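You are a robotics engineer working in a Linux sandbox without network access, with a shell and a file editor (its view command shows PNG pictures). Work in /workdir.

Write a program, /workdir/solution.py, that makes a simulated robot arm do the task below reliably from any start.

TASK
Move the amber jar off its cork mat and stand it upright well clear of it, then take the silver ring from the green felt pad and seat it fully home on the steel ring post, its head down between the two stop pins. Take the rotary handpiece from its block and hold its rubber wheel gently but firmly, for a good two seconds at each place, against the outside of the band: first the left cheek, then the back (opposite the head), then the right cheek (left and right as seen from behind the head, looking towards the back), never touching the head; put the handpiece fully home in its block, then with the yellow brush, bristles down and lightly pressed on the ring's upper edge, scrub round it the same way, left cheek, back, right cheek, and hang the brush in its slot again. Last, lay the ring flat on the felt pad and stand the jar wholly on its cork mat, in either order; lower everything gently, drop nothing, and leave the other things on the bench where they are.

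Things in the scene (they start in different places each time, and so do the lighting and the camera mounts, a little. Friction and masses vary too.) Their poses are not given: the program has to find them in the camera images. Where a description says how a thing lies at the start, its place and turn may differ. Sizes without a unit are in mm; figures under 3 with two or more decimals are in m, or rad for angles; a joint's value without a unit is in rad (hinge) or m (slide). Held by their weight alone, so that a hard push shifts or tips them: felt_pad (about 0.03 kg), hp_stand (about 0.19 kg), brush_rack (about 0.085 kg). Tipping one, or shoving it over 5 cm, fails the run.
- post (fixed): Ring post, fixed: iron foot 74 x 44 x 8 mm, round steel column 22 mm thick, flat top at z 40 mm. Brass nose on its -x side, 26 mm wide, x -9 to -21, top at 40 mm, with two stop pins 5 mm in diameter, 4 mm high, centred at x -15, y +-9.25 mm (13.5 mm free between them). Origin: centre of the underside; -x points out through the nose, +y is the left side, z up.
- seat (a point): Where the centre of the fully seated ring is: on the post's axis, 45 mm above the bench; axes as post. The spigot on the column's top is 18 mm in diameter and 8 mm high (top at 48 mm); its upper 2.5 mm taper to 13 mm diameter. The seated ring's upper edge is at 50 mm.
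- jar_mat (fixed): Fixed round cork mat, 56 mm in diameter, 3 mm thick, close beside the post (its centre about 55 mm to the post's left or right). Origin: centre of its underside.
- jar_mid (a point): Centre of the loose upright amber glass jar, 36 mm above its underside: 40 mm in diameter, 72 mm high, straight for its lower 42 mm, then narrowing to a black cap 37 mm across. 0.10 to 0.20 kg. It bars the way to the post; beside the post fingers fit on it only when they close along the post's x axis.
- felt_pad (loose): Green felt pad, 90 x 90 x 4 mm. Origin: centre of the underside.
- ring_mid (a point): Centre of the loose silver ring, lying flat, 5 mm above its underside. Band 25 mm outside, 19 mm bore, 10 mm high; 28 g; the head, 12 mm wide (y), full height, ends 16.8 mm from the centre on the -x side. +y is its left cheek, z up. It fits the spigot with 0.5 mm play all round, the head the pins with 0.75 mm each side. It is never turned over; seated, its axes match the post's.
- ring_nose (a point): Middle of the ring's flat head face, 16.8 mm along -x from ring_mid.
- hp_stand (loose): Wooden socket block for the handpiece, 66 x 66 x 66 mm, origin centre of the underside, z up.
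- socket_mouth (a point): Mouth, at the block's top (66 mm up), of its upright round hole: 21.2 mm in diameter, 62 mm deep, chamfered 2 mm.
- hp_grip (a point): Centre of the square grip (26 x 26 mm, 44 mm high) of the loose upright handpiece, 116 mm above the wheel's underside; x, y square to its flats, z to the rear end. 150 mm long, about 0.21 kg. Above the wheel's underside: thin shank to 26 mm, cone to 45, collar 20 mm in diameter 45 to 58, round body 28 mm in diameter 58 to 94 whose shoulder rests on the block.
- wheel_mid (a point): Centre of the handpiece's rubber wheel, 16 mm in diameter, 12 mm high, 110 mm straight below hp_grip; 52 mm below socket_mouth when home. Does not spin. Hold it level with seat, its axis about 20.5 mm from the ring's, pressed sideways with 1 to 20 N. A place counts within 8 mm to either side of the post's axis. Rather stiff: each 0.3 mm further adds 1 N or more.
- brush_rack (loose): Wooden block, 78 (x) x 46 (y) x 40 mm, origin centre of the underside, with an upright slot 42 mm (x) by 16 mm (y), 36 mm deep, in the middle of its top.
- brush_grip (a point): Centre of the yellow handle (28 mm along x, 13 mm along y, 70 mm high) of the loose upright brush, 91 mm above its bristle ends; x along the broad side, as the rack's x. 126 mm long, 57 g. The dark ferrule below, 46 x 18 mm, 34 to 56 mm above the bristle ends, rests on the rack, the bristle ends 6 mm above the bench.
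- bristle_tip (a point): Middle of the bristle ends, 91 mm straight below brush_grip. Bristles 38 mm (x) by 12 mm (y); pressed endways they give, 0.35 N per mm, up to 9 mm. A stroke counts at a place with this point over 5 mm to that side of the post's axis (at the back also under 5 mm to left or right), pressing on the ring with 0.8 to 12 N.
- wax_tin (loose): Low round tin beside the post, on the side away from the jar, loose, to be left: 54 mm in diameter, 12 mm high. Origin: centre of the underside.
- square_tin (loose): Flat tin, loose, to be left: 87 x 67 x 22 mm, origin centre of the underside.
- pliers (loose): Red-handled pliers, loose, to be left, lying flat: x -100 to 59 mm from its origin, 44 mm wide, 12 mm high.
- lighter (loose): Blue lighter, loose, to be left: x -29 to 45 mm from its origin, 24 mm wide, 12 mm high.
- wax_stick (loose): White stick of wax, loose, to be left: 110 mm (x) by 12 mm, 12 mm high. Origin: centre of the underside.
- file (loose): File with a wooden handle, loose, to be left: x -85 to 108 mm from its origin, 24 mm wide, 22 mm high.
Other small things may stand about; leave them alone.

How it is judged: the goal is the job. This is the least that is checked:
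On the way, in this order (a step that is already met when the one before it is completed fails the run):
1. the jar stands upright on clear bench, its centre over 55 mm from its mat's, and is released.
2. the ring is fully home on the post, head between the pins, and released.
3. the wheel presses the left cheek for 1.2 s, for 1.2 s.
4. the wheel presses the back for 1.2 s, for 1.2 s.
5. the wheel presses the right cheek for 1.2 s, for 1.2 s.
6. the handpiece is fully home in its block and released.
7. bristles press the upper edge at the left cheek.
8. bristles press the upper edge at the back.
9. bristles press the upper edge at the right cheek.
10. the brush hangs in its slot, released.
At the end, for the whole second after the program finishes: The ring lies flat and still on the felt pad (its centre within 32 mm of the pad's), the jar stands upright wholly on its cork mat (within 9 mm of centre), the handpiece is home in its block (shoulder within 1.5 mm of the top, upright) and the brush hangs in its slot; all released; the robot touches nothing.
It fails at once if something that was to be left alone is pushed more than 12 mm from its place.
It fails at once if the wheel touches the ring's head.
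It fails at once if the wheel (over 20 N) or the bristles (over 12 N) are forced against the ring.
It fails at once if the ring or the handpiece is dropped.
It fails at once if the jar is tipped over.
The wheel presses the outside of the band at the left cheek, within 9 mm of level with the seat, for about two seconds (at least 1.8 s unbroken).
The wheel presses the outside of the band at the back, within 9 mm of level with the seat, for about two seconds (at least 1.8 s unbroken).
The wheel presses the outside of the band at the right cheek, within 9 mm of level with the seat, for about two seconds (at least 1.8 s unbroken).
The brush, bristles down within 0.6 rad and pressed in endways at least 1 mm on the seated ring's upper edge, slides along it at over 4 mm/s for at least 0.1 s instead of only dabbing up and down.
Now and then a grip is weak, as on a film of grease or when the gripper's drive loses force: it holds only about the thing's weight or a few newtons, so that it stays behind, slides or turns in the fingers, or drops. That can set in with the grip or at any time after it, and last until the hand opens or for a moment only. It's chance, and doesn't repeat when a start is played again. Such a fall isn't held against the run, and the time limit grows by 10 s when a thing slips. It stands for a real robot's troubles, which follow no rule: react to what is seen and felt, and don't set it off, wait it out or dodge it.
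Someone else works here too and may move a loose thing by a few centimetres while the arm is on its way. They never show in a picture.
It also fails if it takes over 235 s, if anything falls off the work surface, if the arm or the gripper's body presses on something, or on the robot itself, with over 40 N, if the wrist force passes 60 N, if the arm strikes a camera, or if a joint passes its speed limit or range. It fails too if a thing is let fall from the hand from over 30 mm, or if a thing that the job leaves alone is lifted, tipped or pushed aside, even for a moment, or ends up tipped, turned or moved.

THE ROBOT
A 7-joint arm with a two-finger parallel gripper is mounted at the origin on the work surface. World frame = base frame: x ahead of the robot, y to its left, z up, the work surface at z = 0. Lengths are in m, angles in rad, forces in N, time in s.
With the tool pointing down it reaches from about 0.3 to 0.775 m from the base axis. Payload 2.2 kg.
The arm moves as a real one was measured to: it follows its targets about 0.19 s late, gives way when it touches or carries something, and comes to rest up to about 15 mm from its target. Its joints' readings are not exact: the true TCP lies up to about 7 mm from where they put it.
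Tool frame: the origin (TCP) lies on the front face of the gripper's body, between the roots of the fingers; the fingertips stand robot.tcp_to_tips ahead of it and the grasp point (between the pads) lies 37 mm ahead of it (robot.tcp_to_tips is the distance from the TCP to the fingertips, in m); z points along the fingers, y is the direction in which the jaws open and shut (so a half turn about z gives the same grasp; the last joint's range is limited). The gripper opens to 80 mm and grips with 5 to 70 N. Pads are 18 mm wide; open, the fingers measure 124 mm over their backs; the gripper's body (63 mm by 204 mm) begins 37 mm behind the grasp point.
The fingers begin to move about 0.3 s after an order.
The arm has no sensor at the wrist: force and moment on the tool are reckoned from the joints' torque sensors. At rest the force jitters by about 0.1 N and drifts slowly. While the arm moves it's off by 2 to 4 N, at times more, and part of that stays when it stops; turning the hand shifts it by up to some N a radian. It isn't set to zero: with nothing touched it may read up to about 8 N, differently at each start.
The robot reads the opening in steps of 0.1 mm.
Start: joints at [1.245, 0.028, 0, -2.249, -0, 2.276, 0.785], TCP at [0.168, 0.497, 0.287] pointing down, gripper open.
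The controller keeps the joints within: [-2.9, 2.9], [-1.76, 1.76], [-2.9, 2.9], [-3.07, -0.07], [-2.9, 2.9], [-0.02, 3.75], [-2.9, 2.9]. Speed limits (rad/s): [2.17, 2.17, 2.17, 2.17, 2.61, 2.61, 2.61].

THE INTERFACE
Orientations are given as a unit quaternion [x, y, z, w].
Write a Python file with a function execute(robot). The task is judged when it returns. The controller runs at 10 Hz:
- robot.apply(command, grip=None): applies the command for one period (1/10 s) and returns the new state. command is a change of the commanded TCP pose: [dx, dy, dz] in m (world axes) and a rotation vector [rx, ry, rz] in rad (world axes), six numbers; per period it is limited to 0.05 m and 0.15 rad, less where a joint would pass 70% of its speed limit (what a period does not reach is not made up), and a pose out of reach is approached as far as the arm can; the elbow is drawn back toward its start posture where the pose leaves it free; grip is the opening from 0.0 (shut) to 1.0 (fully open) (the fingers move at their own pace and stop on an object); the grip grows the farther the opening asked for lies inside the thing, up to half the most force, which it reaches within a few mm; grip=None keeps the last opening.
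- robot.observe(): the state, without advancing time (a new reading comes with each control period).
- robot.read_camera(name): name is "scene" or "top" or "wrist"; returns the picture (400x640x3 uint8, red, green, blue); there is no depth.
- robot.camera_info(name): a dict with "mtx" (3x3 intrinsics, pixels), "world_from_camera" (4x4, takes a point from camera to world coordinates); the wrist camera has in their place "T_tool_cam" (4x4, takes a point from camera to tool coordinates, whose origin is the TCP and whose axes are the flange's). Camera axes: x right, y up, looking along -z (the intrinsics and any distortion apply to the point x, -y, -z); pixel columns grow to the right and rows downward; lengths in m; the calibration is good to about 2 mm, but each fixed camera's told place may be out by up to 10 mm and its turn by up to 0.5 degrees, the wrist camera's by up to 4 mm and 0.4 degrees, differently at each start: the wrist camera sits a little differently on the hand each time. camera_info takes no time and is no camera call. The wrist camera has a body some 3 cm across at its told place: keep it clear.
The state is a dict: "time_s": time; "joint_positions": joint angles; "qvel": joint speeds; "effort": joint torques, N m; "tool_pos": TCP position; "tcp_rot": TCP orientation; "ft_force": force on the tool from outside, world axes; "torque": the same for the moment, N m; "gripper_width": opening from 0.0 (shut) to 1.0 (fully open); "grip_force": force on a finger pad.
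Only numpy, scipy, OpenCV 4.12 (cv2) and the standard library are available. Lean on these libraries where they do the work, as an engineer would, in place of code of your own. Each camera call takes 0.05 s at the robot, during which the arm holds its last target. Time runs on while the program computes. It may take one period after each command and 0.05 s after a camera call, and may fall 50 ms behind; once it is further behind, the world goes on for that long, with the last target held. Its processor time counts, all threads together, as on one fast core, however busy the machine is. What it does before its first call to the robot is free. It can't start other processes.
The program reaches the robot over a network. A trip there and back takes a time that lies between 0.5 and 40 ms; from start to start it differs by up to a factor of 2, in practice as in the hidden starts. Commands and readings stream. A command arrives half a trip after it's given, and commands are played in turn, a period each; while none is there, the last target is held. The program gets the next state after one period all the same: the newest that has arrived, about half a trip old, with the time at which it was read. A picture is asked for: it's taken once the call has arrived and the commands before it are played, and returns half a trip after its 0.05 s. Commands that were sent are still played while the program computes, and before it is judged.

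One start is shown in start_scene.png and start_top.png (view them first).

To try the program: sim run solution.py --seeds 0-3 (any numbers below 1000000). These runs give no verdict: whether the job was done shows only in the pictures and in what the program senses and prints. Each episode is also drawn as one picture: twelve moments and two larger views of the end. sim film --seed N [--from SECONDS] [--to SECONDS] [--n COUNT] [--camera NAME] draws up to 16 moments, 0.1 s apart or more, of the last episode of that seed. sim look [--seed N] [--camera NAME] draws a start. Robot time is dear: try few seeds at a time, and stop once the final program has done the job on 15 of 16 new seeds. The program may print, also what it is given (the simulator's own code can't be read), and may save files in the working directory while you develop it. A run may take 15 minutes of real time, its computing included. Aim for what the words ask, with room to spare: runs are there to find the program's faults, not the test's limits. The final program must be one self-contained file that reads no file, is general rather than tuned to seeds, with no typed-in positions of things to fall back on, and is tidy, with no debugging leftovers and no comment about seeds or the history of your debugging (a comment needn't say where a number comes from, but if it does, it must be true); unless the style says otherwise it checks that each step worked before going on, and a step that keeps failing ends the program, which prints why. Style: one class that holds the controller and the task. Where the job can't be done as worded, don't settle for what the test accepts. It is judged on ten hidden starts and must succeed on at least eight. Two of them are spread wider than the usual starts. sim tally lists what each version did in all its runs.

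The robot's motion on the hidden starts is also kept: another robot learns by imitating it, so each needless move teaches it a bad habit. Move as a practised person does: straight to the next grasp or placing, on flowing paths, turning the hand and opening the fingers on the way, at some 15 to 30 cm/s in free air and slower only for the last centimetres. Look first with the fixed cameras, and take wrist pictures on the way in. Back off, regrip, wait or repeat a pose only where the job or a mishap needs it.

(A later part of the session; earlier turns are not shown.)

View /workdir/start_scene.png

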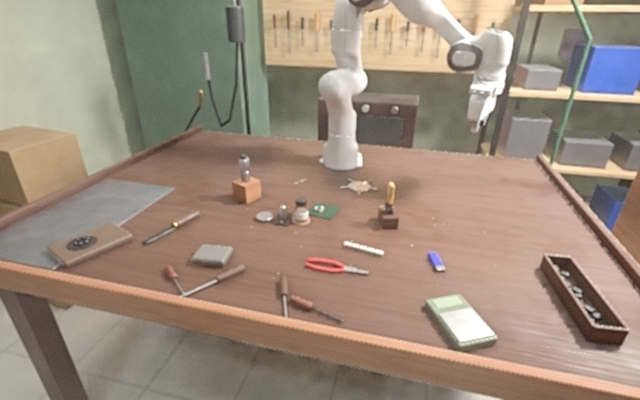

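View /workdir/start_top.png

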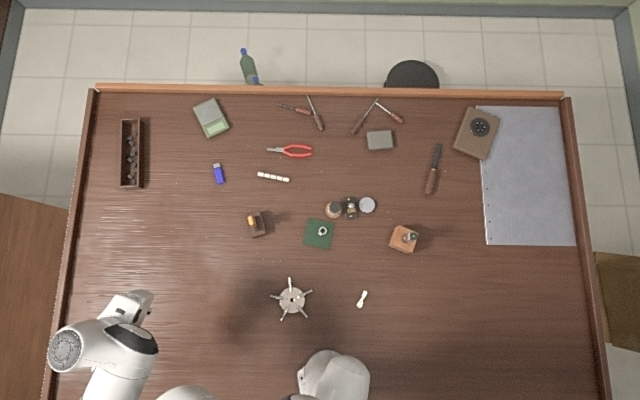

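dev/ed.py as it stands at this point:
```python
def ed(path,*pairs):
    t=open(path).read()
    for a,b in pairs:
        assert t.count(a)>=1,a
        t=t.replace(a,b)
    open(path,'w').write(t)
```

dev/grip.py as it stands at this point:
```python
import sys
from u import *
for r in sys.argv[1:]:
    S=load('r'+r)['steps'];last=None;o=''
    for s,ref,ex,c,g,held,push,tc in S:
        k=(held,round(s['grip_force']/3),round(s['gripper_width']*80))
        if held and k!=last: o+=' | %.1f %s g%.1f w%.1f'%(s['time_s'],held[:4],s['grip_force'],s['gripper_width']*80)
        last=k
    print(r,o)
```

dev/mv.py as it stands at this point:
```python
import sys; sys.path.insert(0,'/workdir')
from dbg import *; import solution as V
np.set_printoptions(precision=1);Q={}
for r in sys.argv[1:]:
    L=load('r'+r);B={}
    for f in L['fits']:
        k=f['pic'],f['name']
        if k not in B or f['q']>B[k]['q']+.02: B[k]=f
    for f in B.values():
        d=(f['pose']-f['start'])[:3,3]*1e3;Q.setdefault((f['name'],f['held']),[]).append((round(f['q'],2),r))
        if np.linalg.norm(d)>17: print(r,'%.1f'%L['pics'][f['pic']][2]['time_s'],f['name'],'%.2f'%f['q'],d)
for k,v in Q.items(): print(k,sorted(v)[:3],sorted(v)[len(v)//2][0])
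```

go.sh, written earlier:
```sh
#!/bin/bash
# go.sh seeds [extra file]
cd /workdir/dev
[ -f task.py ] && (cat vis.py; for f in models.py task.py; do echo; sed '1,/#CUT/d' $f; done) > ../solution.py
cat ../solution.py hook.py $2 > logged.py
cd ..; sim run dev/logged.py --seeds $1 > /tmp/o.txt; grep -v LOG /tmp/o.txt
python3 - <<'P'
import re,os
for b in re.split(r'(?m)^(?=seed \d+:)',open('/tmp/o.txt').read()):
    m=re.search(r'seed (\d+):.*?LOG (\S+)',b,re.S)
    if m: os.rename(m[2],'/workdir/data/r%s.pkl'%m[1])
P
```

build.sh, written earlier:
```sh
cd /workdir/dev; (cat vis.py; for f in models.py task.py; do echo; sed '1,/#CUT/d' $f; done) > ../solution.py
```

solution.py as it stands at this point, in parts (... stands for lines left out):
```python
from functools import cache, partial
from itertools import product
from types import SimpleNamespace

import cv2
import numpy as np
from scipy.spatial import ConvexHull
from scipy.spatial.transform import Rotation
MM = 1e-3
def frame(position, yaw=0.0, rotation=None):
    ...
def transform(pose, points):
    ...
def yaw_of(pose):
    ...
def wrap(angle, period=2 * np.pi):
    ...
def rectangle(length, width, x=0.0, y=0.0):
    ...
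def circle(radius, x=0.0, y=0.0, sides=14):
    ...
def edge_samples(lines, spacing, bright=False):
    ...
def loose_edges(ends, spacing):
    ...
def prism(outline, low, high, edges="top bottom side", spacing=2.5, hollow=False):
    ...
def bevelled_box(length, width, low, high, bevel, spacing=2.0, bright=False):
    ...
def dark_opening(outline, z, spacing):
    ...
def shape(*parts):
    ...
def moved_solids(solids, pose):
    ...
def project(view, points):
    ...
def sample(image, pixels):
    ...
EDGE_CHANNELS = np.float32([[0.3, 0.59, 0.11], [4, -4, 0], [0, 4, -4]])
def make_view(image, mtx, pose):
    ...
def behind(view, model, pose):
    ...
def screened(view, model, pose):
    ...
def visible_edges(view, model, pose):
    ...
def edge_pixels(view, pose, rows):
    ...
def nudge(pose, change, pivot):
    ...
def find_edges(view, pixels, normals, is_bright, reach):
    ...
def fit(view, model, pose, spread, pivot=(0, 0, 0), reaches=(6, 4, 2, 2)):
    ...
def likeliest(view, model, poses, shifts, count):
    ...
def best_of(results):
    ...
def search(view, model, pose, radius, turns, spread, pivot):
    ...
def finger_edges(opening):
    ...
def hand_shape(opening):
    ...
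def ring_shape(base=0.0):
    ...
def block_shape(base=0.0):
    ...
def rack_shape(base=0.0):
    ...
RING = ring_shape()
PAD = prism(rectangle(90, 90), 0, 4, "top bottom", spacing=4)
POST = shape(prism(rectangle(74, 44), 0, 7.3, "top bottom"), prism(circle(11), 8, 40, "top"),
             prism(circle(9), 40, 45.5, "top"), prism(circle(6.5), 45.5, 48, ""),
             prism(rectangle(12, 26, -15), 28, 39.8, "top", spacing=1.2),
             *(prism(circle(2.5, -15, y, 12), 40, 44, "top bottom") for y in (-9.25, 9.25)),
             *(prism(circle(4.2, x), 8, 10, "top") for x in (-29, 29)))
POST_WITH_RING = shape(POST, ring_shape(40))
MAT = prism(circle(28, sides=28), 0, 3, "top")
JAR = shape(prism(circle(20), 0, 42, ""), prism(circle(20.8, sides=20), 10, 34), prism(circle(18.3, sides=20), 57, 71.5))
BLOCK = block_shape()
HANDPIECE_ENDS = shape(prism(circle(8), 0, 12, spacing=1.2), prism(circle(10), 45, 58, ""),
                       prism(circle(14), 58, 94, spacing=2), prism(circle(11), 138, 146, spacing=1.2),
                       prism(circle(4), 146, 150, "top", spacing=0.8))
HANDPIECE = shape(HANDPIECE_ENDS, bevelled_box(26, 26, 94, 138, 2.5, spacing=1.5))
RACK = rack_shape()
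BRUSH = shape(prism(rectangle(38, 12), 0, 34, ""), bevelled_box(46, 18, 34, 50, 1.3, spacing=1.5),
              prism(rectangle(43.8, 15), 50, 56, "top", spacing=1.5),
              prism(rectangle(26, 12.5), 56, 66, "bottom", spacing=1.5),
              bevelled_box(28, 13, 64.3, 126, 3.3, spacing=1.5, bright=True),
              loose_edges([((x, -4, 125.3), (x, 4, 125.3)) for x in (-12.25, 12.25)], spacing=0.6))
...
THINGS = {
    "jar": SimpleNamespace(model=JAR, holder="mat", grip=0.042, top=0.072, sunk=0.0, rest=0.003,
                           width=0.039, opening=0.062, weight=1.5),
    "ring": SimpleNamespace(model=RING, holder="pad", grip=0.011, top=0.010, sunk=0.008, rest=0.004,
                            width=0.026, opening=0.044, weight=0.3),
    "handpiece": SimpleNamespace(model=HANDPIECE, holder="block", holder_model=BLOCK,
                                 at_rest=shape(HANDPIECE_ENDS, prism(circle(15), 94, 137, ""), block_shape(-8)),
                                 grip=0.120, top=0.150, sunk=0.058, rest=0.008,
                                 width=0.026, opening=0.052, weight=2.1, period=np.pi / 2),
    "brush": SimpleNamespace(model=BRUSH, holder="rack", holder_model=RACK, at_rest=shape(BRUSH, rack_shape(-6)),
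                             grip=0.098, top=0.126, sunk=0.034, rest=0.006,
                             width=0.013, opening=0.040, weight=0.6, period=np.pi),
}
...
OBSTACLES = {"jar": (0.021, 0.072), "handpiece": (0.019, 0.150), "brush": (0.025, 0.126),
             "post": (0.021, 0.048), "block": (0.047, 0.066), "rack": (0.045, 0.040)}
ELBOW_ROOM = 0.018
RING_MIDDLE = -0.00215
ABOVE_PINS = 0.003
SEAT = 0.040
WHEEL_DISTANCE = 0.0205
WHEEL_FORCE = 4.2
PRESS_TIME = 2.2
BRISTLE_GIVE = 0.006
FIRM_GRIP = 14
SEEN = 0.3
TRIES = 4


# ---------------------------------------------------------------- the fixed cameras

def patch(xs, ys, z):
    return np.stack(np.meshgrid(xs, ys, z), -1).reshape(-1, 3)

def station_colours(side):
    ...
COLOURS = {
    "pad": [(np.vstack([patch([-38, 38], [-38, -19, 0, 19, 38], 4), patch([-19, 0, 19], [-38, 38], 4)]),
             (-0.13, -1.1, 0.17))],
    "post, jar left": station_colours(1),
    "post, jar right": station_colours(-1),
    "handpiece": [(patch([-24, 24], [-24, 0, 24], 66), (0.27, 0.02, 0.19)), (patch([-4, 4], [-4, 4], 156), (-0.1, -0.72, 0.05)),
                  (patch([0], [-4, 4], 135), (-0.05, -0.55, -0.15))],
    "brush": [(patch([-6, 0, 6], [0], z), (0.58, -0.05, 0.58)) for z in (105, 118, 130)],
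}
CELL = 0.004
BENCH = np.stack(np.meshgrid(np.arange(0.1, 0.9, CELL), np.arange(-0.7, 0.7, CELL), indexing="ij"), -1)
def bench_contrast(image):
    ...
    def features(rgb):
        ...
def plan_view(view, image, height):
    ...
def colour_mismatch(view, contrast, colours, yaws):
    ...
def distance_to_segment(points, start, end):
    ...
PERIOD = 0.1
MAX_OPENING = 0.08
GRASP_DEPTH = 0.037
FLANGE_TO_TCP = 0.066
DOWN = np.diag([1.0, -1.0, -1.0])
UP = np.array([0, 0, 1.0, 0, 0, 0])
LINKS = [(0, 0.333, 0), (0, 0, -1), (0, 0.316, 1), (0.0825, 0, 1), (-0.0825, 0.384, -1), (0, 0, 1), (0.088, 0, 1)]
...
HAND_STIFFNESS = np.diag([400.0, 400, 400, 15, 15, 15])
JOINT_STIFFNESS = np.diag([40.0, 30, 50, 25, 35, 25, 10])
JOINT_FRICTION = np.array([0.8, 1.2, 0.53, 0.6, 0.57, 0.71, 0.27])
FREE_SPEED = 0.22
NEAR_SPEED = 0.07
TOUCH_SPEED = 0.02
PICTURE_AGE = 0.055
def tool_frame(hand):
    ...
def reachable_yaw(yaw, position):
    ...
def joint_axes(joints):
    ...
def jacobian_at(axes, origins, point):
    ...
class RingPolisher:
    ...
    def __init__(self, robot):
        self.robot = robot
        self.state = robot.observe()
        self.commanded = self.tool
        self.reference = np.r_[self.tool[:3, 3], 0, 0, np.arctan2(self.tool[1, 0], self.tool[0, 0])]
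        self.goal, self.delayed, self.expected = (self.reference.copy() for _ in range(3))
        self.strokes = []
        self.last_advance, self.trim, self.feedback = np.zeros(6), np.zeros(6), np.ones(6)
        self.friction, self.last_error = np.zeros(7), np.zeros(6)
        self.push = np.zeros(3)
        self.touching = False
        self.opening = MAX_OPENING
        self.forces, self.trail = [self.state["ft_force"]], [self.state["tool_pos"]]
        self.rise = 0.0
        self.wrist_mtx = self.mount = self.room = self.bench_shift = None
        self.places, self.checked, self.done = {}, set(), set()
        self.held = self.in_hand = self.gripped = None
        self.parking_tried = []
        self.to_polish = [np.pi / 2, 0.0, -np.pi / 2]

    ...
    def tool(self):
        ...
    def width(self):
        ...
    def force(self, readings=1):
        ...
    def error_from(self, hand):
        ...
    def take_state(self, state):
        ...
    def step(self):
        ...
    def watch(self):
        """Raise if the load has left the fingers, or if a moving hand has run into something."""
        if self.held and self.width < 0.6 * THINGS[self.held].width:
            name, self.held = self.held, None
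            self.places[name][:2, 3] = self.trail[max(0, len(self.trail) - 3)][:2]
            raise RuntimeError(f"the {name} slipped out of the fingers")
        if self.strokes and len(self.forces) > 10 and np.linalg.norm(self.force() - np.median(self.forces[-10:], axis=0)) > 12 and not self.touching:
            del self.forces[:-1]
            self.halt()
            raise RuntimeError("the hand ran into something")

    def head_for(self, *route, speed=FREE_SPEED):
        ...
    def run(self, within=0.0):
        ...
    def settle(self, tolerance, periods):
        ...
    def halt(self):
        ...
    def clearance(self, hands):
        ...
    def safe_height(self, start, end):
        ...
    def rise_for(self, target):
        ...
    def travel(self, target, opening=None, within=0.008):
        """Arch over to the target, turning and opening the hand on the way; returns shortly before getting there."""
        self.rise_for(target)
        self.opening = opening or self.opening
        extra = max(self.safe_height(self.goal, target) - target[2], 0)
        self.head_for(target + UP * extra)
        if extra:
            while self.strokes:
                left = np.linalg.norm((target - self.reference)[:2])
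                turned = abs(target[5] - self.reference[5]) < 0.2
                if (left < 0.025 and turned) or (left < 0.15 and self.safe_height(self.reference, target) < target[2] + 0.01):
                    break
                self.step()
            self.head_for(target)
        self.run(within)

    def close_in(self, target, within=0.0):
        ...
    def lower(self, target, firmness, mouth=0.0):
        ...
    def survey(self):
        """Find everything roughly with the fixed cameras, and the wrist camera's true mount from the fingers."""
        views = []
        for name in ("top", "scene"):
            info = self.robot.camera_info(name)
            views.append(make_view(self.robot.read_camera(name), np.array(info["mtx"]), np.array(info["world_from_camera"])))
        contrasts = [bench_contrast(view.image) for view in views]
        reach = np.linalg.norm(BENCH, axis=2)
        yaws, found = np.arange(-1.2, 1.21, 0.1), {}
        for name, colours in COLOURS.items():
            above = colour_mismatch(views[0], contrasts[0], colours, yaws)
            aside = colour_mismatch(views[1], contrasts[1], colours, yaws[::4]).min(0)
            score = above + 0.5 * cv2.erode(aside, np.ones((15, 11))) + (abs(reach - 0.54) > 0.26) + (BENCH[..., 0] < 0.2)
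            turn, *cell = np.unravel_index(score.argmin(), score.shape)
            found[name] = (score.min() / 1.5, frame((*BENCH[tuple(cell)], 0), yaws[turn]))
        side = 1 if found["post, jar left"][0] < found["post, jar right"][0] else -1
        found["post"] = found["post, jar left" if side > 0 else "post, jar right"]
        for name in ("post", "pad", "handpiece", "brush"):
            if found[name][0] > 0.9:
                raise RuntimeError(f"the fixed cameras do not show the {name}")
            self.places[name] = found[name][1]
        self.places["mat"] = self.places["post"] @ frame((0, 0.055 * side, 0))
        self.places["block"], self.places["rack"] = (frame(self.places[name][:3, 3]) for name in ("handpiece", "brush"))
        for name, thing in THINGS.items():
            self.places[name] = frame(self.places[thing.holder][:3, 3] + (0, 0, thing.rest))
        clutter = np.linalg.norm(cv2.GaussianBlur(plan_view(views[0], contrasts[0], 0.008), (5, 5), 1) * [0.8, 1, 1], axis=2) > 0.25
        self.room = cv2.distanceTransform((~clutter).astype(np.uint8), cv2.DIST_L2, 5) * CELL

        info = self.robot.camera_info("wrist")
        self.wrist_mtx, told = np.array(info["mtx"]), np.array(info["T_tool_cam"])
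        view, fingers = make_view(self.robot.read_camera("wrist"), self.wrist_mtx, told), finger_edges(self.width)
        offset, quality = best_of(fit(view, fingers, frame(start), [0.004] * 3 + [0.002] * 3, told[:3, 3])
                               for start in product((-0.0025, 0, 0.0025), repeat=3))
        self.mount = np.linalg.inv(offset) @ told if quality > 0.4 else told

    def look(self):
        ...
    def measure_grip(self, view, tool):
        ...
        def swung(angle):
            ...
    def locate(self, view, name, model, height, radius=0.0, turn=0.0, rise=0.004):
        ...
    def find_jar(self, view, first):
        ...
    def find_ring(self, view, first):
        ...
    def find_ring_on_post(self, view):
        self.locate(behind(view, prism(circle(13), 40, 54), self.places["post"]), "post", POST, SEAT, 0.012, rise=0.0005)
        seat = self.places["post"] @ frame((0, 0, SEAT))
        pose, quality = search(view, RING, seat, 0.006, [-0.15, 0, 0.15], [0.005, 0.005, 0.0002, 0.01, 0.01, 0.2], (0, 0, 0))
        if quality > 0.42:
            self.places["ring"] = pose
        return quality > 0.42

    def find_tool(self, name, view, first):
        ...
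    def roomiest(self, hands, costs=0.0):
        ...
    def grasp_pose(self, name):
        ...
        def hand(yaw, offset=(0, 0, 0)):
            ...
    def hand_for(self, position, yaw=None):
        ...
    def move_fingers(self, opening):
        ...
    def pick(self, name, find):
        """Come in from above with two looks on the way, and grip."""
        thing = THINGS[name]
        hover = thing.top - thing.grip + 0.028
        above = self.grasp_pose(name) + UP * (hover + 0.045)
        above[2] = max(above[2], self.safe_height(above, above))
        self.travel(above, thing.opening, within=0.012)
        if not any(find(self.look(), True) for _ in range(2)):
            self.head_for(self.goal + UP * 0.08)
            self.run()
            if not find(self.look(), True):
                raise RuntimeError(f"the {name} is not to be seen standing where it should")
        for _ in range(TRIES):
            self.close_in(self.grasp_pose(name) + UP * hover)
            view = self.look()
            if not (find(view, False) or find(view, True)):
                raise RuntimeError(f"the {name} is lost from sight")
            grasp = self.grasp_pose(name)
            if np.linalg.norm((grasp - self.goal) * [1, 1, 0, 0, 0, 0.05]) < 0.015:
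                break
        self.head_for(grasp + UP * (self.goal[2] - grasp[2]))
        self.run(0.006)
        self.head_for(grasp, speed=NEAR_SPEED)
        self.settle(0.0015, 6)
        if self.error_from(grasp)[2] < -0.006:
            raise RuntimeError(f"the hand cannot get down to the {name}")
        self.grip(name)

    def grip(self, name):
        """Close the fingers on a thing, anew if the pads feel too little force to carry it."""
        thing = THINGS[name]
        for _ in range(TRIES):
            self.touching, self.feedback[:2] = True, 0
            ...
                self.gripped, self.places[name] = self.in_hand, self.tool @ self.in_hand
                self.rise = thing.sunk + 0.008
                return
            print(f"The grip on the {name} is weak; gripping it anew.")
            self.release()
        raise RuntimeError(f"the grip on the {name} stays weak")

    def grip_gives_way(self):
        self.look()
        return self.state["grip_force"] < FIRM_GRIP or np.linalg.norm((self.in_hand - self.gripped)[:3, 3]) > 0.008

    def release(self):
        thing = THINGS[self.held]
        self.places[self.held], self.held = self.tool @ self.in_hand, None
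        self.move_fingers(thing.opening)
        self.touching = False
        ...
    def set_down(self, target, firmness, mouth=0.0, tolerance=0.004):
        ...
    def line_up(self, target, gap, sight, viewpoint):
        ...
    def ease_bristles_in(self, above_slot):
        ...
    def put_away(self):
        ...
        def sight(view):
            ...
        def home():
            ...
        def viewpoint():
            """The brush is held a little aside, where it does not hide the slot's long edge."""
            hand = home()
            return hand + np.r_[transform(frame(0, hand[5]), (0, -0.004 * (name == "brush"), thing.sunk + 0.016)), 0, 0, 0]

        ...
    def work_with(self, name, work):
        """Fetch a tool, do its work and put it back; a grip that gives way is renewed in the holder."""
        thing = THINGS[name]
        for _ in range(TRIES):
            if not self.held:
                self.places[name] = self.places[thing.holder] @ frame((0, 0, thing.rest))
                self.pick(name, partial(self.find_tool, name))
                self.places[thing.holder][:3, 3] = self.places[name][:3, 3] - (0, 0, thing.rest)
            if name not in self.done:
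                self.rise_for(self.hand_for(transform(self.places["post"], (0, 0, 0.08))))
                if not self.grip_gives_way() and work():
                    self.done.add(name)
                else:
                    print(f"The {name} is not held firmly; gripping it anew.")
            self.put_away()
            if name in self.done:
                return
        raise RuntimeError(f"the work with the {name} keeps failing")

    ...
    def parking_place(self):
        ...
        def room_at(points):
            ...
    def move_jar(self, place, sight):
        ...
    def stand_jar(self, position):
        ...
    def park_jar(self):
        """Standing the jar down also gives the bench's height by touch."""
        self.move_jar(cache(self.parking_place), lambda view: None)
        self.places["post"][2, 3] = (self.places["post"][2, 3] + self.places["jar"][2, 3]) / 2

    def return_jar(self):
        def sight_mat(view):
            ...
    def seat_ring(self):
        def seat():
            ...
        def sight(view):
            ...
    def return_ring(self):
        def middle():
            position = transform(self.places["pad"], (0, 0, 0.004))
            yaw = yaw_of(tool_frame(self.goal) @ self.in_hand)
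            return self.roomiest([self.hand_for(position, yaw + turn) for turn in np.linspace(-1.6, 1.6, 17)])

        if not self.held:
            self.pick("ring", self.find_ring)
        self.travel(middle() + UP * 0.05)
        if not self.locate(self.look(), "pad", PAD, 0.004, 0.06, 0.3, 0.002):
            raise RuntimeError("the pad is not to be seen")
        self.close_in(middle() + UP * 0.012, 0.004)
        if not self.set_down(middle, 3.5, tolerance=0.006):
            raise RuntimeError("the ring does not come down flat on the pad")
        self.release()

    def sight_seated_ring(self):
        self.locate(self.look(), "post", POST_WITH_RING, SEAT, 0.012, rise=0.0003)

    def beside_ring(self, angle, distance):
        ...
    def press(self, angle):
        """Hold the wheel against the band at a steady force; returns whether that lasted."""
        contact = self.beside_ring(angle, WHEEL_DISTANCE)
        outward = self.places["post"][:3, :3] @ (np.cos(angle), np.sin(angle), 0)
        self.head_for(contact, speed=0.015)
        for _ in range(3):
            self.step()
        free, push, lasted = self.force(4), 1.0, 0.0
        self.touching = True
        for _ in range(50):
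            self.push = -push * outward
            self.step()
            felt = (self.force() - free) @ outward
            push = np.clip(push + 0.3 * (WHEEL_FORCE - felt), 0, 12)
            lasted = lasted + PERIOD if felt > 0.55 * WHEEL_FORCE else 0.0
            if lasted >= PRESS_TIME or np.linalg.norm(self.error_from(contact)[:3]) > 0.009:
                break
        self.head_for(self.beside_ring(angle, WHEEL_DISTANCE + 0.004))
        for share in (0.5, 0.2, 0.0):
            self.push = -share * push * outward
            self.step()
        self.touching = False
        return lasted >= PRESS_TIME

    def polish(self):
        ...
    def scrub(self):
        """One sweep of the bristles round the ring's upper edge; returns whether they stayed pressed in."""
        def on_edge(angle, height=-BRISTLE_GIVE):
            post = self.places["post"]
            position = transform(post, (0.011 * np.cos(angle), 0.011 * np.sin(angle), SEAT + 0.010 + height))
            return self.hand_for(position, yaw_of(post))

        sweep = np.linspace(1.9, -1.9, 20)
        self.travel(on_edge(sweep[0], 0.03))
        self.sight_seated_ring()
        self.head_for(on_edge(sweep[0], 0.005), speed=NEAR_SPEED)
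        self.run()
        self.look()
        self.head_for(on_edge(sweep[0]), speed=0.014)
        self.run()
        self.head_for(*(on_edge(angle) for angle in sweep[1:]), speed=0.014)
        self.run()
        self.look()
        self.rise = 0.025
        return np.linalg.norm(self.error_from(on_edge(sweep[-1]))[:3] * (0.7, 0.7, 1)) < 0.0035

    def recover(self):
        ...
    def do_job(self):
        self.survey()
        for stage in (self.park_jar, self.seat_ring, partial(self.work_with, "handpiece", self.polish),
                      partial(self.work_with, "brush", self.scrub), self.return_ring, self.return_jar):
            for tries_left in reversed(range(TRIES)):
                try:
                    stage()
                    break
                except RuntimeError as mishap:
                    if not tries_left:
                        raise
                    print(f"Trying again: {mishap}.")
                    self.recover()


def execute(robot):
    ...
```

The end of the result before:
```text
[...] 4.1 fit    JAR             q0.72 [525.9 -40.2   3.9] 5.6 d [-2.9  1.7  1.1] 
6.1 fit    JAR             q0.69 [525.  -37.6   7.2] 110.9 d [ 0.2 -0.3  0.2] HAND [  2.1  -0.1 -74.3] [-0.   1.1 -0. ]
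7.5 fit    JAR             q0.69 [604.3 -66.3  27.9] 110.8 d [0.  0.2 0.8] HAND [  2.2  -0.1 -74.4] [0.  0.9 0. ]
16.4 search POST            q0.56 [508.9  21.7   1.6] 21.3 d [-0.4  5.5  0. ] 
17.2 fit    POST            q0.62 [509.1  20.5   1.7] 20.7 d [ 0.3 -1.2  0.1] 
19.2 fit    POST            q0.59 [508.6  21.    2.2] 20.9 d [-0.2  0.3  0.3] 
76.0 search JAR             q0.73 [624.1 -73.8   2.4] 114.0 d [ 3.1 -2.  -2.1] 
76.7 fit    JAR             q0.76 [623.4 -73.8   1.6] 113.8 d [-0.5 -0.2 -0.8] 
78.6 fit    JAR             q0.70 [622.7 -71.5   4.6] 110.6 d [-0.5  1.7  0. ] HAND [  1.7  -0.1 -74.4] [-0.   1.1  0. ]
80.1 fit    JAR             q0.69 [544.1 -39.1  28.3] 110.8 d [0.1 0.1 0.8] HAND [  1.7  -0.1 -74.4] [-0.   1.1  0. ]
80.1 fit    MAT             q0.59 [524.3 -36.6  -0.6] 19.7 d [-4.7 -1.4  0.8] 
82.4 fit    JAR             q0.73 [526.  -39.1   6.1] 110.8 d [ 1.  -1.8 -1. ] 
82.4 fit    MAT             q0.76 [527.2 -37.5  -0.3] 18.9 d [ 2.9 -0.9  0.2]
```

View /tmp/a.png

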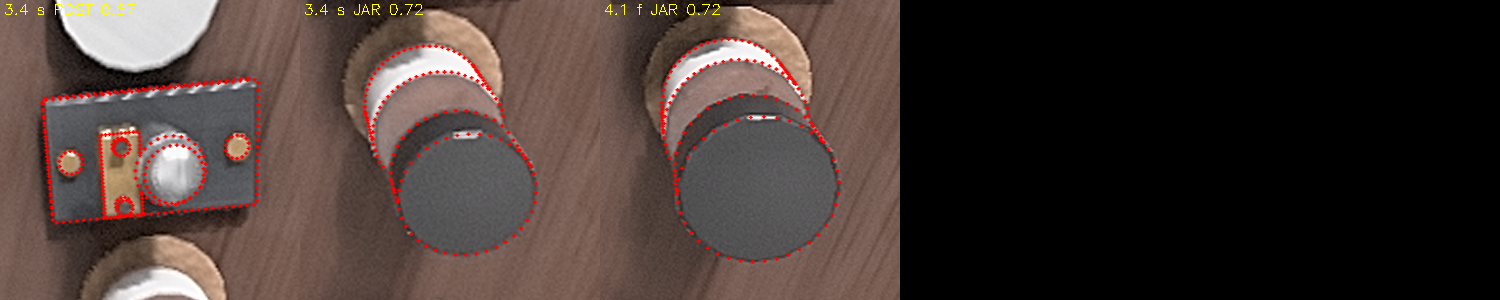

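```bash
cd /workdir/dev; python3 - <<'E'
from ed import ed
ed('task.py',('''        self.places["post"][2, 3] = (self.places["post"][2, 3] + self.places["jar"][2, 3]) / 2
''',''),('''        """Standing the jar down also gives the bench's height by touch."""
''',''),
('''        self.grip(name)
''','''        self.grip(name)
        if name in ("jar", "ring") and name not in self.bench_heights:
            # Seen close up in the fingers, these two tell the bench's height better than any distant view.
            self.bench_heights[name] = self.places[name][2, 3] - thing.rest
            for fixed in ("post", "mat"):
                self.places[fixed][2, 3] = np.mean(list(self.bench_heights.values()))
'''),
('        self.parking_tried = []','        self.bench_heights, self.parking_tried = {}, []'),
('''    def grip_gives_way(self):
        self.look()
        return self.state["grip_force"] < FIRM_GRIP or np.linalg.norm((self.in_hand - self.gripped)[:3, 3]) > 0.008
''','''    def slip_since(self, in_hand):
        """Looks, and returns how far the held thing's lowest point has moved in the hand."""
        self.look()
        return np.linalg.norm((self.in_hand - in_hand)[:3, 3])
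'''),
('if not self.grip_gives_way() and work():','if self.slip_since(self.gripped) < 0.008 and self.state["grip_force"] > FIRM_GRIP and work():'),
('''        self.head_for(self.beside_ring(angle, WHEEL_DISTANCE + 0.004))
''','''        stayed_put = self.slip_since(self.in_hand) < 0.006
        self.head_for(self.beside_ring(angle, WHEEL_DISTANCE + 0.004))
'''),('        return lasted >= PRESS_TIME','        return lasted >= PRESS_TIME and stayed_put'),('PRESS_TIME = 2.2','PRESS_TIME = 2.1'),
('''        self.head_for(on_edge(sweep[0]), speed=0.014)
        self.run()
''','''        self.head_for(on_edge(sweep[0]), speed=0.014)
        self.run(BRISTLE_GIVE / 2)
        self.push = -UP[:3] * BRISTLE_FORCE
        self.run()
'''),('''        self.rise = 0.025
        return np.linalg.norm(self.error_from(on_edge(sweep[-1]))[:3] * (0.7, 0.7, 1)) < 0.0035''','''        self.rise, self.push = 0.025, np.zeros(3)
        return np.linalg.norm(self.error_from(on_edge(sweep[-1]))[:3] * (0.6, 0.6, 1)) < 0.003'''),
('BRISTLE_GIVE = 0.006','BRISTLE_GIVE = 0.0055\nBRISTLE_FORCE = 1.9'),
('''        if self.strokes and len(self.forces) > 10 and np.linalg.norm(self.force() - np.median(self.forces[-10:], axis=0)) > 12 and not self.touching:
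''','''        jolt = np.linalg.norm(self.force() - np.median(self.forces[-10:], axis=0))
        if self.strokes and not self.touching and len(self.forces) > 10 and jolt > BUMP_FORCE:
'''),('FIRM_GRIP = 14','BUMP_FORCE = 12\nFIRM_GRIP = 14'))
E
sh build.sh; awk 'length>120{print FILENAME": "FNR": "$0}' vis.py models.py task.py; grep -n "forces\[" task.py
```

```text
vis.py: 87:     """Box with bevelled edges, of which the silhouette shows, and unless it is bright the upper ends of its four sides."""
vis.py: 225:         shifts = ((project(view, transform(current, points + 1e-5 * np.eye(3)[:, None])) - pixels) * normals).sum(2).T / 1e-5
vis.py: 254:         scores = cv2.remap(field, u / w, v / w, cv2.INTER_NEAREST).reshape(len(shifts), -1) @ np.float32(expected.ravel())
models.py: 53: JAR = shape(prism(circle(20), 0, 42, ""), prism(circle(20.8, sides=20), 10, 34), prism(circle(18.3, sides=20), 57, 71.5))
task.py: 55:     "handpiece": [(patch([-24, 24], [-24, 0, 24], 66), (0.27, 0.02, 0.19)), (patch([-4, 4], [-4, 4], 156), (-0.1, -0.72, 0.05)),
task.py: 116:     return frame(hand[:3], rotation=Rotation.from_rotvec([*hand[3:5], 0]).as_matrix() @ frame(0, hand[5])[:3, :3] @ DOWN)
task.py: 129:         pose = pose @ frame((a, 0, 0), rotation=[[1, 0, 0], [0, flat, -twist], [0, twist, flat]]) @ frame((0, 0, d), angle)
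task.py: 214:         turn = (Rotation.from_rotvec(offset[3:]) * Rotation.from_matrix(target[:3, :3] @ self.commanded[:3, :3].T)).as_rotvec()
task.py: 316:                 if (left < 0.025 and turned) or (left < 0.15 and self.safe_height(self.reference, target) < target[2] + 0.01):
task.py: 364:             views.append(make_view(self.robot.read_camera(name), np.array(info["mtx"]), np.array(info["world_from_camera"])))
task.py: 371:             score = above + 0.5 * cv2.erode(aside, np.ones((15, 11))) + (abs(reach - 0.54) > 0.26) + (BENCH[..., 0] < 0.2)
task.py: 384:         clutter = np.linalg.norm(cv2.GaussianBlur(plan_view(views[0], contrasts[0], 0.008), (5, 5), 1) * [0.8, 1, 1], axis=2) > 0.25
task.py: 400:         tool = frame(self.tool[:3, 3] + motion[:3], rotation=Rotation.from_rotvec(motion[3:]).as_matrix() @ self.tool[:3, :3])
task.py: 471:         if not self.locate(view, "ring", RING, 0.005, (0.12 if "ring" in self.checked else 0.05) if first else 0.04, rise=0.0002):
task.py: 478:         self.locate(behind(view, prism(circle(13), 40, 54), self.places["post"]), "post", POST, SEAT, 0.012, rise=0.0005)
task.py: 480:         pose, quality = search(view, RING, seat, 0.006, [-0.15, 0, 0.15], [0.005, 0.005, 0.0002, 0.01, 0.01, 0.2], (0, 0, 0))
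task.py: 488:         if not self.locate(view, name, thing.at_rest, thing.grip, 0.065 if first else 0.04, thing.period / 2 if first else 0.3):
task.py: 493:             pose, _ = best_of(fit(view, HANDPIECE, self.places[name] @ frame(0, turn), [0.002, 0.002, 0.002, 0.015, 0.015, 0.1],
task.py: 503:         return hands[np.argmax(np.minimum(self.clearance(hands), ELBOW_ROOM) - 0.001 * abs(hands[:, 5] - self.goal[5]) - costs)]
task.py: 650:             return hand + np.r_[transform(frame(0, hand[5]), (0, -0.004 * (name == "brush"), thing.sunk + 0.016)), 0, 0, 0]
task.py: 691:             cells = np.clip(np.round((points - self.bench_shift - BENCH[0, 0]) / CELL).astype(int), 0, np.array(BENCH.shape[:2]) - 1)
task.py: 840:                 self.head_for(*(self.beside_ring(angle, clear) for angle in np.linspace(last, self.to_polish[0], 9)[1:]))
172:        return np.mean(self.forces[-readings:], axis=0)
229:        jolt = np.linalg.norm(self.force() - np.median(self.forces[-10:], axis=0))
231:            del self.forces[:-1]
```

```bash
cd /workdir/dev; python3 - <<'E'
from ed import ed
ed('vis.py',('from functools import','''"""Seat a ring on its post, polish and brush it, and put everything back.

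The fixed cameras give rough places by colour. Wrist pictures refine them by fitting edge models of the things, and
also measure how a held thing sits in the fingers. Set-downs and the wheel's pressure are guided by force.
"""
from functools import'''),
('''"""Box with bevelled edges, of which the silhouette shows, and unless it is bright the upper ends of its four sides."""''','''"""Bevelled box. Its silhouette shows, and unless it is bright also the upper ends of its four sides."""'''),
('''        shifts = ((project(view, transform(current, points + 1e-5 * np.eye(3)[:, None])) - pixels) * normals).sum(2).T / 1e-5''','''        probes = project(view, transform(current, points + 1e-5 * np.eye(3)[:, None]))
        shifts = ((probes - pixels) * normals).sum(2).T / 1e-5'''),
('''        scores = cv2.remap(field, u / w, v / w, cv2.INTER_NEAREST).reshape(len(shifts), -1) @ np.float32(expected.ravel())''','''        met = cv2.remap(field, u / w, v / w, cv2.INTER_NEAREST)
        scores = met.reshape(len(shifts), -1) @ np.float32(expected.ravel())'''))
ed('models.py',('10, 34), prism(circle(18.3','10, 34),\n            prism(circle(18.3'))
ed('task.py',('0.02, 0.19)), (patch','0.02, 0.19)),\n                  (patch'),
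('''    return frame(hand[:3], rotation=Rotation.from_rotvec([*hand[3:5], 0]).as_matrix() @ frame(0, hand[5])[:3, :3] @ DOWN)''','''    lean = Rotation.from_rotvec([*hand[3:5], 0]).as_matrix()
    return frame(hand[:3], rotation=lean @ frame(0, hand[5])[:3, :3] @ DOWN)'''),
('''        pose = pose @ frame((a, 0, 0), rotation=[[1, 0, 0], [0, flat, -twist], [0, twist, flat]]) @ frame((0, 0, d), angle)''','''        link = frame((a, 0, 0), rotation=[[1, 0, 0], [0, flat, -twist], [0, twist, flat]])
        pose = pose @ link @ frame((0, 0, d), angle)'''),
('''        turn = (Rotation.from_rotvec(offset[3:]) * Rotation.from_matrix(target[:3, :3] @ self.commanded[:3, :3].T)).as_rotvec()''','''        to_target = Rotation.from_matrix(target[:3, :3] @ self.commanded[:3, :3].T)
        turn = (Rotation.from_rotvec(offset[3:]) * to_target).as_rotvec()'''),
('''                turned = abs(target[5] - self.reference[5]) < 0.2
                if (left < 0.025 and turned) or (left''','''                arrived = left < 0.025 and abs(target[5] - self.reference[5]) < 0.2
                if arrived or (left'''),
('''            info = self.robot.camera_info(name)
            views.append(make_view(self.robot.read_camera(name), ''','''            info, image = self.robot.camera_info(name), self.robot.read_camera(name)
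            views.append(make_view(image, '''),
('''        reach = np.linalg.norm(BENCH, axis=2)
''','''        out_of_reach = (abs(np.linalg.norm(BENCH, axis=2) - 0.54) > 0.26) | (BENCH[..., 0] < 0.2)
'''),('(abs(reach - 0.54) > 0.26) + (BENCH[..., 0] < 0.2)','out_of_reach'),
('''        clutter = np.linalg.norm(cv2.GaussianBlur(plan_view(views[0], contrasts[0], 0.008), (5, 5), 1) * [0.8, 1, 1], axis=2) > 0.25''','''        plan = cv2.GaussianBlur(plan_view(views[0], contrasts[0], 0.008), (5, 5), 1)
        clutter = np.linalg.norm(plan * [0.8, 1, 1], axis=2) > 0.25'''),
('''        """Find everything roughly with the fixed cameras, and the wrist camera's true mount from the fingers."""''','''        """Find everything roughly with the fixed cameras, and map how much clear bench lies round each cell."""'''),
('''        info = self.robot.camera_info("wrist")
''','''    def calibrate_wrist_camera(self):
        """Correct the camera's told mount by where the fingers appear in its picture."""
        info = self.robot.camera_info("wrist")
'''),('                               for start in product','                                  for start in product'),
('        self.survey()\n','        self.survey()\n        self.calibrate_wrist_camera()\n'),
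('''        tool = frame(self.tool[:3, 3] + motion[:3], rotation=Rotation.from_rotvec(motion[3:]).as_matrix() @ self.tool[:3, :3])''','''        tool = frame(self.tool[:3, 3] + motion[:3],
                     rotation=Rotation.from_rotvec(motion[3:]).as_matrix() @ self.tool[:3, :3])'''),
('''        if not self.locate(view, "ring", RING, 0.005, (0.12 if "ring" in self.checked else 0.05) if first else 0.04, rise=0.0002):''','''        radius = 0.12 if first and "ring" in self.checked else 0.045
        if not self.locate(view, "ring", RING, 0.005, radius, rise=0.0002):'''),
('''        self.locate(behind(view, prism(circle(13), 40, 54), self.places["post"]), "post", POST, SEAT, 0.012, rise=0.0005)''','''        without_ring = behind(view, prism(circle(13), 40, 54), self.places["post"])
        self.locate(without_ring, "post", POST, SEAT, 0.012, rise=0.0005)'''),
('''        seat = self.places["post"] @ frame((0, 0, SEAT))
        pose, quality = search(view, RING, seat, 0.006, [-0.15, 0, 0.15], [0.005, 0.005, 0.0002, 0.01, 0.01, 0.2], (0, 0, 0))
        if quality > 0.42:
            self.places["ring"] = pose
        return quality > 0.42''','''        seat, spread = self.places["post"] @ frame((0, 0, SEAT)), [0.005, 0.005, 0.0002, 0.01, 0.01, 0.2]
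        pose, quality = search(view, RING, seat, 0.006, [-0.15, 0, 0.15], spread, (0, 0, 0))
        if quality > CLEARLY_SEEN:
            self.places["ring"] = pose
        return quality > CLEARLY_SEEN'''),('SEEN = 0.3\n','SEEN = 0.3\nCLEARLY_SEEN = 0.4\n'),
('''        if not self.locate(view, name, thing.at_rest, thing.grip, 0.065 if first else 0.04, thing.period / 2 if first else 0.3):''','''        radius, turn = (0.065, thing.period / 2) if first else (0.04, 0.3)
        if not self.locate(view, name, thing.at_rest, thing.grip, radius, turn):'''),
('''            pose, _ = best_of(fit(view, HANDPIECE, self.places[name] @ frame(0, turn), [0.002, 0.002, 0.002, 0.015, 0.015, 0.1],
                                  pivot, (4, 3, 2)) for turn in np.arange(-5, 5) * thing.period / 10)''','''            spread = [0.002, 0.002, 0.002, 0.015, 0.015, 0.1]
            pose, _ = best_of(fit(view, HANDPIECE, self.places[name] @ frame(0, spin), spread, pivot, (4, 3, 2))
                              for spin in np.arange(-5, 5) * thing.period / 10)'''),
('''        return hands[np.argmax(np.minimum(self.clearance(hands), ELBOW_ROOM) - 0.001 * abs(hands[:, 5] - self.goal[5]) - costs)]''','''        room = np.minimum(self.clearance(hands), ELBOW_ROOM)
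        return hands[np.argmax(room - 0.001 * abs(hands[:, 5] - self.goal[5]) - costs)]'''),
('''            hand = home()
            return hand + np.r_[transform(frame(0, hand[5]), (0, -0.004 * (name == "brush"), thing.sunk + 0.016)), 0, 0, 0]''','''            hand, aside = home(), 0.004 * (name == "brush")
            return hand + np.r_[transform(frame(0, hand[5]), (0, -aside, thing.sunk + 0.016)), 0, 0, 0]'''),
('''            cells = np.clip(np.round((points - self.bench_shift - BENCH[0, 0]) / CELL).astype(int), 0, np.array(BENCH.shape[:2]) - 1)
            return self.room[cells[:, 0], cells[:, 1]]''','''            cells = np.round((points - self.bench_shift - BENCH[0, 0]) / CELL).astype(int)
            return self.room[tuple(np.clip(cells, 0, np.array(self.room.shape) - 1).T)]'''),
('''                self.head_for(*(self.beside_ring(angle, clear) for angle in np.linspace(last, self.to_polish[0], 9)[1:]))''','''                arc = np.linspace(last, self.to_polish[0], 9)[1:]
                self.head_for(*(self.beside_ring(angle, clear) for angle in arc))'''),
('''flat on the pad")
        self.release()
''','''flat on the pad")
        self.release()
        self.step()
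        flat = self.locate(self.look(), "ring", RING, 0.005, 0.012, rise=0.001)
        if not flat or np.linalg.norm((self.places["ring"] - self.places["pad"])[:2, 3]) > 0.025:
            raise RuntimeError("the ring does not lie flat in the middle of the pad")
'''))
E
sh build.sh; awk 'length>120{print FILENAME": "FNR": "$0}' ../solution.py; ./go.sh 42,49,57,32,34,54,35,61; python3 grip.py 42 49 57 32 34 54 35 61; python3 mv.py 42 49 57 32 34 54 35 61
```

```text
undefined set() unused {'total'}
seed 42: ran (92.71 s, 1.48 s of it while the program computed)
  peaks (forces smoothed over 0.04 s; joint_speed as a share of its limit): {'wrist_N': 14.89, 'joint_speed': 0.56}
  printed:
    [82.7] Trying again: nothing gave support where it should.
    [83.6] Trying again: the jar slipped out of the fingers.
    [91.3] The job is done.
    jar@10 -0.3 | ring@20 -1.1 | hand@49 +0.5 | brus@67 -0.3 | ring@75 -1.2 | jar@90 +0.9
seed 49: ran (88.48 s, 1.73 s of it while the program computed)
  peaks (forces smoothed over 0.04 s; joint_speed as a share of its limit): {'wrist_N': 7.62, 'joint_speed': 0.53}
  printed:
    [70.2] Trying again: the ring slipped out of the fingers.
    [87.0] The job is done.
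    jar@10 -0.8 | ring@20 -0.1 | hand@47 +0.2 | brus@65 -0.1 | ring@77 -0.9 | jar@86 +0.4
seed 57: ran (84.99 s, 1.51 s of it while the program computed)
  peaks (forces smoothed over 0.04 s; joint_speed as a share of its limit): {'wrist_N': 7.85, 'joint_speed': 0.57}
  printed:
    [14.0] The grip on the ring is weak; gripping it anew.
    [83.6] The job is done.
    jar@9 +0.9 | ring@20 -0.2 | hand@47 +0.4 | brus@65 +3.6 | ring@73 -1.6 | jar@82 +0.5
seed 32: ran (84.68 s, 1.57 s of it while the program computed)
  peaks (forces smoothed over 0.04 s; joint_speed as a share of its limit): {'wrist_N': 9.79, 'joint_speed': 0.59}
  printed:
    [83.3] The job is done.
    jar@9 -0.0 | ring@19 -0.4 | hand@47 +0.8 | brus@65 -0.1 | ring@73 +0.8 | jar@82 +1.2
seed 34: ran (83.03 s, 1.52 s of it while the program computed)
  peaks (forces smoothed over 0.04 s; joint_speed as a share of its limit): {'wrist_N': 9.31, 'joint_speed': 0.47}
  printed:
    [81.6] The job is done.
    jar@9 -0.4 | ring@18 +0.3 | hand@46 +1.4 | brus@64 -0.0 | ring@72 -2.2 | jar@80 -1.0
seed 54: ran (85.42 s, 1.3 s of it while the program computed)
  peaks (forces smoothed over 0.04 s; joint_speed as a share of its limit): {'wrist_N': 7.11, 'joint_speed': 0.46}
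  printed:
    [84.0] The job is done.
    jar@9 -0.2 | ring@19 +0.7 | hand@48 +0.3 | brus@66 +0.0 | ring@74 -2.9 | jar@83 +1.2
seed 35: ran (84.33 s, 1.5 s of it while the program computed)
  peaks (forces smoothed over 0.04 s; joint_speed as a share of its limit): {'wrist_N': 9.01, 'joint_speed': 0.5}
  printed:
    [83.0] The job is done.
    jar@9 +1.4 | ring@19 -0.2 | hand@45 -0.3 | brus@65 -0.2 | ring@73 -0.7 | jar@82 +0.5
seed 61: ran (85.26 s, 1.38 s of it while the program computed)
  peaks (forces smoothed over 0.04 s; joint_speed as a share of its limit): {'wrist_N': 8.66, 'joint_speed': 0.46}
  printed:
    [83.9] The job is done.
    jar@9 +0.2 | ring@19 +0.1 | hand@47 -0.8 | brus@65 -0.3 | ring@74 -1.2 | jar@82 +0.1
seed 32 drawn, picture: /workdir/pics/film_106_32.png
seed 34 drawn, picture: /workdir/pics/film_106_34.png
seed 35 drawn, picture: /workdir/pics/film_106_35.png
seed 42 drawn, picture: /workdir/pics/film_106_42.png
seed 49 drawn, picture: /workdir/pics/film_106_49.png
seed 54 drawn, picture: /workdir/pics/film_106_54.png
seed 57 drawn, picture: /workdir/pics/film_106_57.png
seed 61 drawn, picture: /workdir/pics/film_106_61.png
8 run
42  | 6.8 jar g35.0 w38.8 | 15.5 ring g35.0 w23.3 | 25.8 hand g34.8 w25.7 | 56.1 brus g35.0 w12.7 | 71.4 ring g35.0 w23.3 | 80.3 jar g4.5 w39.5 | 80.7 jar g4.0 w36.2 | 82.2 jar g4.1 w36.6 | 82.4 jar g4.1 w38.5 | 83.2 jar g4.1 w36.4 | 83.6 jar g0.0 w3.4 | 87.3 jar g35.0 w38.7
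49  | 7.1 jar g35.0 w38.7 | 15.2 ring g35.0 w23.3 | 25.0 hand g35.0 w25.6 | 53.1 brus g34.7 w12.8 | 69.9 ring g1.2 w23.8 | 70.2 ring g0.0 w13.1 | 73.9 ring g35.0 w23.3 | 82.9 jar g35.0 w38.7
57  | 6.2 jar g35.0 w38.8 | 15.3 ring g35.0 w27.5 | 25.5 hand g34.9 w25.6 | 53.4 brus g34.7 w12.8 | 69.2 ring g35.0 w23.3 | 79.3 jar g35.0 w38.7
32  | 6.3 jar g35.0 w38.8 | 14.1 ring g35.0 w27.8 | 24.7 hand g34.7 w25.7 | 53.2 brus g34.7 w12.8 | 69.5 ring g35.0 w23.3 | 79.3 jar g35.0 w38.7
34  | 5.8 jar g35.0 w38.8 | 14.3 ring g35.0 w23.1 | 23.7 hand g34.9 w25.6 | 52.2 brus g35.0 w12.7 | 69.0 ring g35.0 w23.3 | 77.6 jar g24.0 w38.8
54  | 6.7 jar g35.0 w38.8 | 15.0 ring g35.0 w23.7 | 25.3 hand g34.7 w25.7 | 54.4 brus g35.0 w12.7 | 70.2 ring g7.5 w23.7 | 73.8 ring g9.5 w23.7 | 80.1 jar g35.0 w38.8
35  | 6.2 jar g35.0 w38.7 | 14.8 ring g35.0 w23.3 | 23.8 hand g35.0 w25.6 | 25.6 hand g15.1 w25.7 | 25.7 hand g35.0 w25.6 | 52.3 brus g34.6 w12.8 | 70.4 ring g35.0 w23.3 | 78.9 jar g35.0 w38.7
61  | 6.3 jar g35.0 w38.8 | 14.7 ring g35.0 w23.4 | 24.8 hand g35.0 w25.6 | 53.4 brus g34.5 w12.8 | 58.5 brus g34.5 w12.8 | 59.1 brus g34.5 w12.8 | 70.1 ring g35.0 w23.3 | 79.9 jar g35.0 w38.7
32 3.4 POST 0.51 [  7.  -24.4   3.3]
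34 49.3 rest:brush 0.62 [-12.2 -13.7   2.9]
('POST', None) [(0.43, '49'), (0.47, '49'), (0.48, '61')] 0.58
('JAR', None) [(0.56, '32'), (0.6, '32'), (0.65, '35')] 0.69
('JAR', 'jar') [(0.58, '49'), (0.58, '61'), (0.59, '57')] 0.65
('PAD', None) [(0.75, '34'), (0.8, '32'), (0.8, '34')] 0.82
('RING', None) [(0.47, '32'), (0.49, '49'), (0.56, '32')] 0.73
('RING', 'ring') [(0.47, '57'), (0.52, '49'), (0.52, '57')] 0.58
('POST', 'ring') [(0.48, '49'), (0.49, '42'), (0.49, '49')] 0.55
('rest:handpiece', None) [(0.59, '32'), (0.61, '57'), (0.62, '54')] 0.66
('HANDPIECE', None) [(0.54, '32'), (0.6, '49'), (0.6, '54')] 0.65
('HANDPIECE', 'handpiece') [(0.28, '61'), (0.29, '32'), (0.31, '42')] 0.46
('POST_WITH_RING', 'handpiece') [(0.57, '49'), (0.58, '42'), (0.59, '34')] 0.64
('BLOCK', 'handpiece') [(0.63, '35'), (0.64, '34'), (0.65, '54')] 0.71
('rest:brush', None) [(0.47, '32'), (0.54, '61'), (0.57, '32')] 0.65
('BRUSH', 'brush') [(0.46, '32'), (0.49, '32'), (0.53, '35')] 0.59
('POST_WITH_RING', 'brush') [(0.49, '32'), (0.53, '49'), (0.61, '42')] 0.62
('RACK', 'brush') [(0.56, '34'), (0.62, '32'), (0.63, '54')] 0.71
('PAD', 'ring') [(0.71, '42'), (0.76, '34'), (0.82, '35')] 0.87
('MAT', 'jar') [(0.8, '49'), (0.81, '32'), (0.87, '42')] 0.92
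('MAT', None) [(0.78, '49'), (0.87, '42'), (0.91, '34')] 0.92
```

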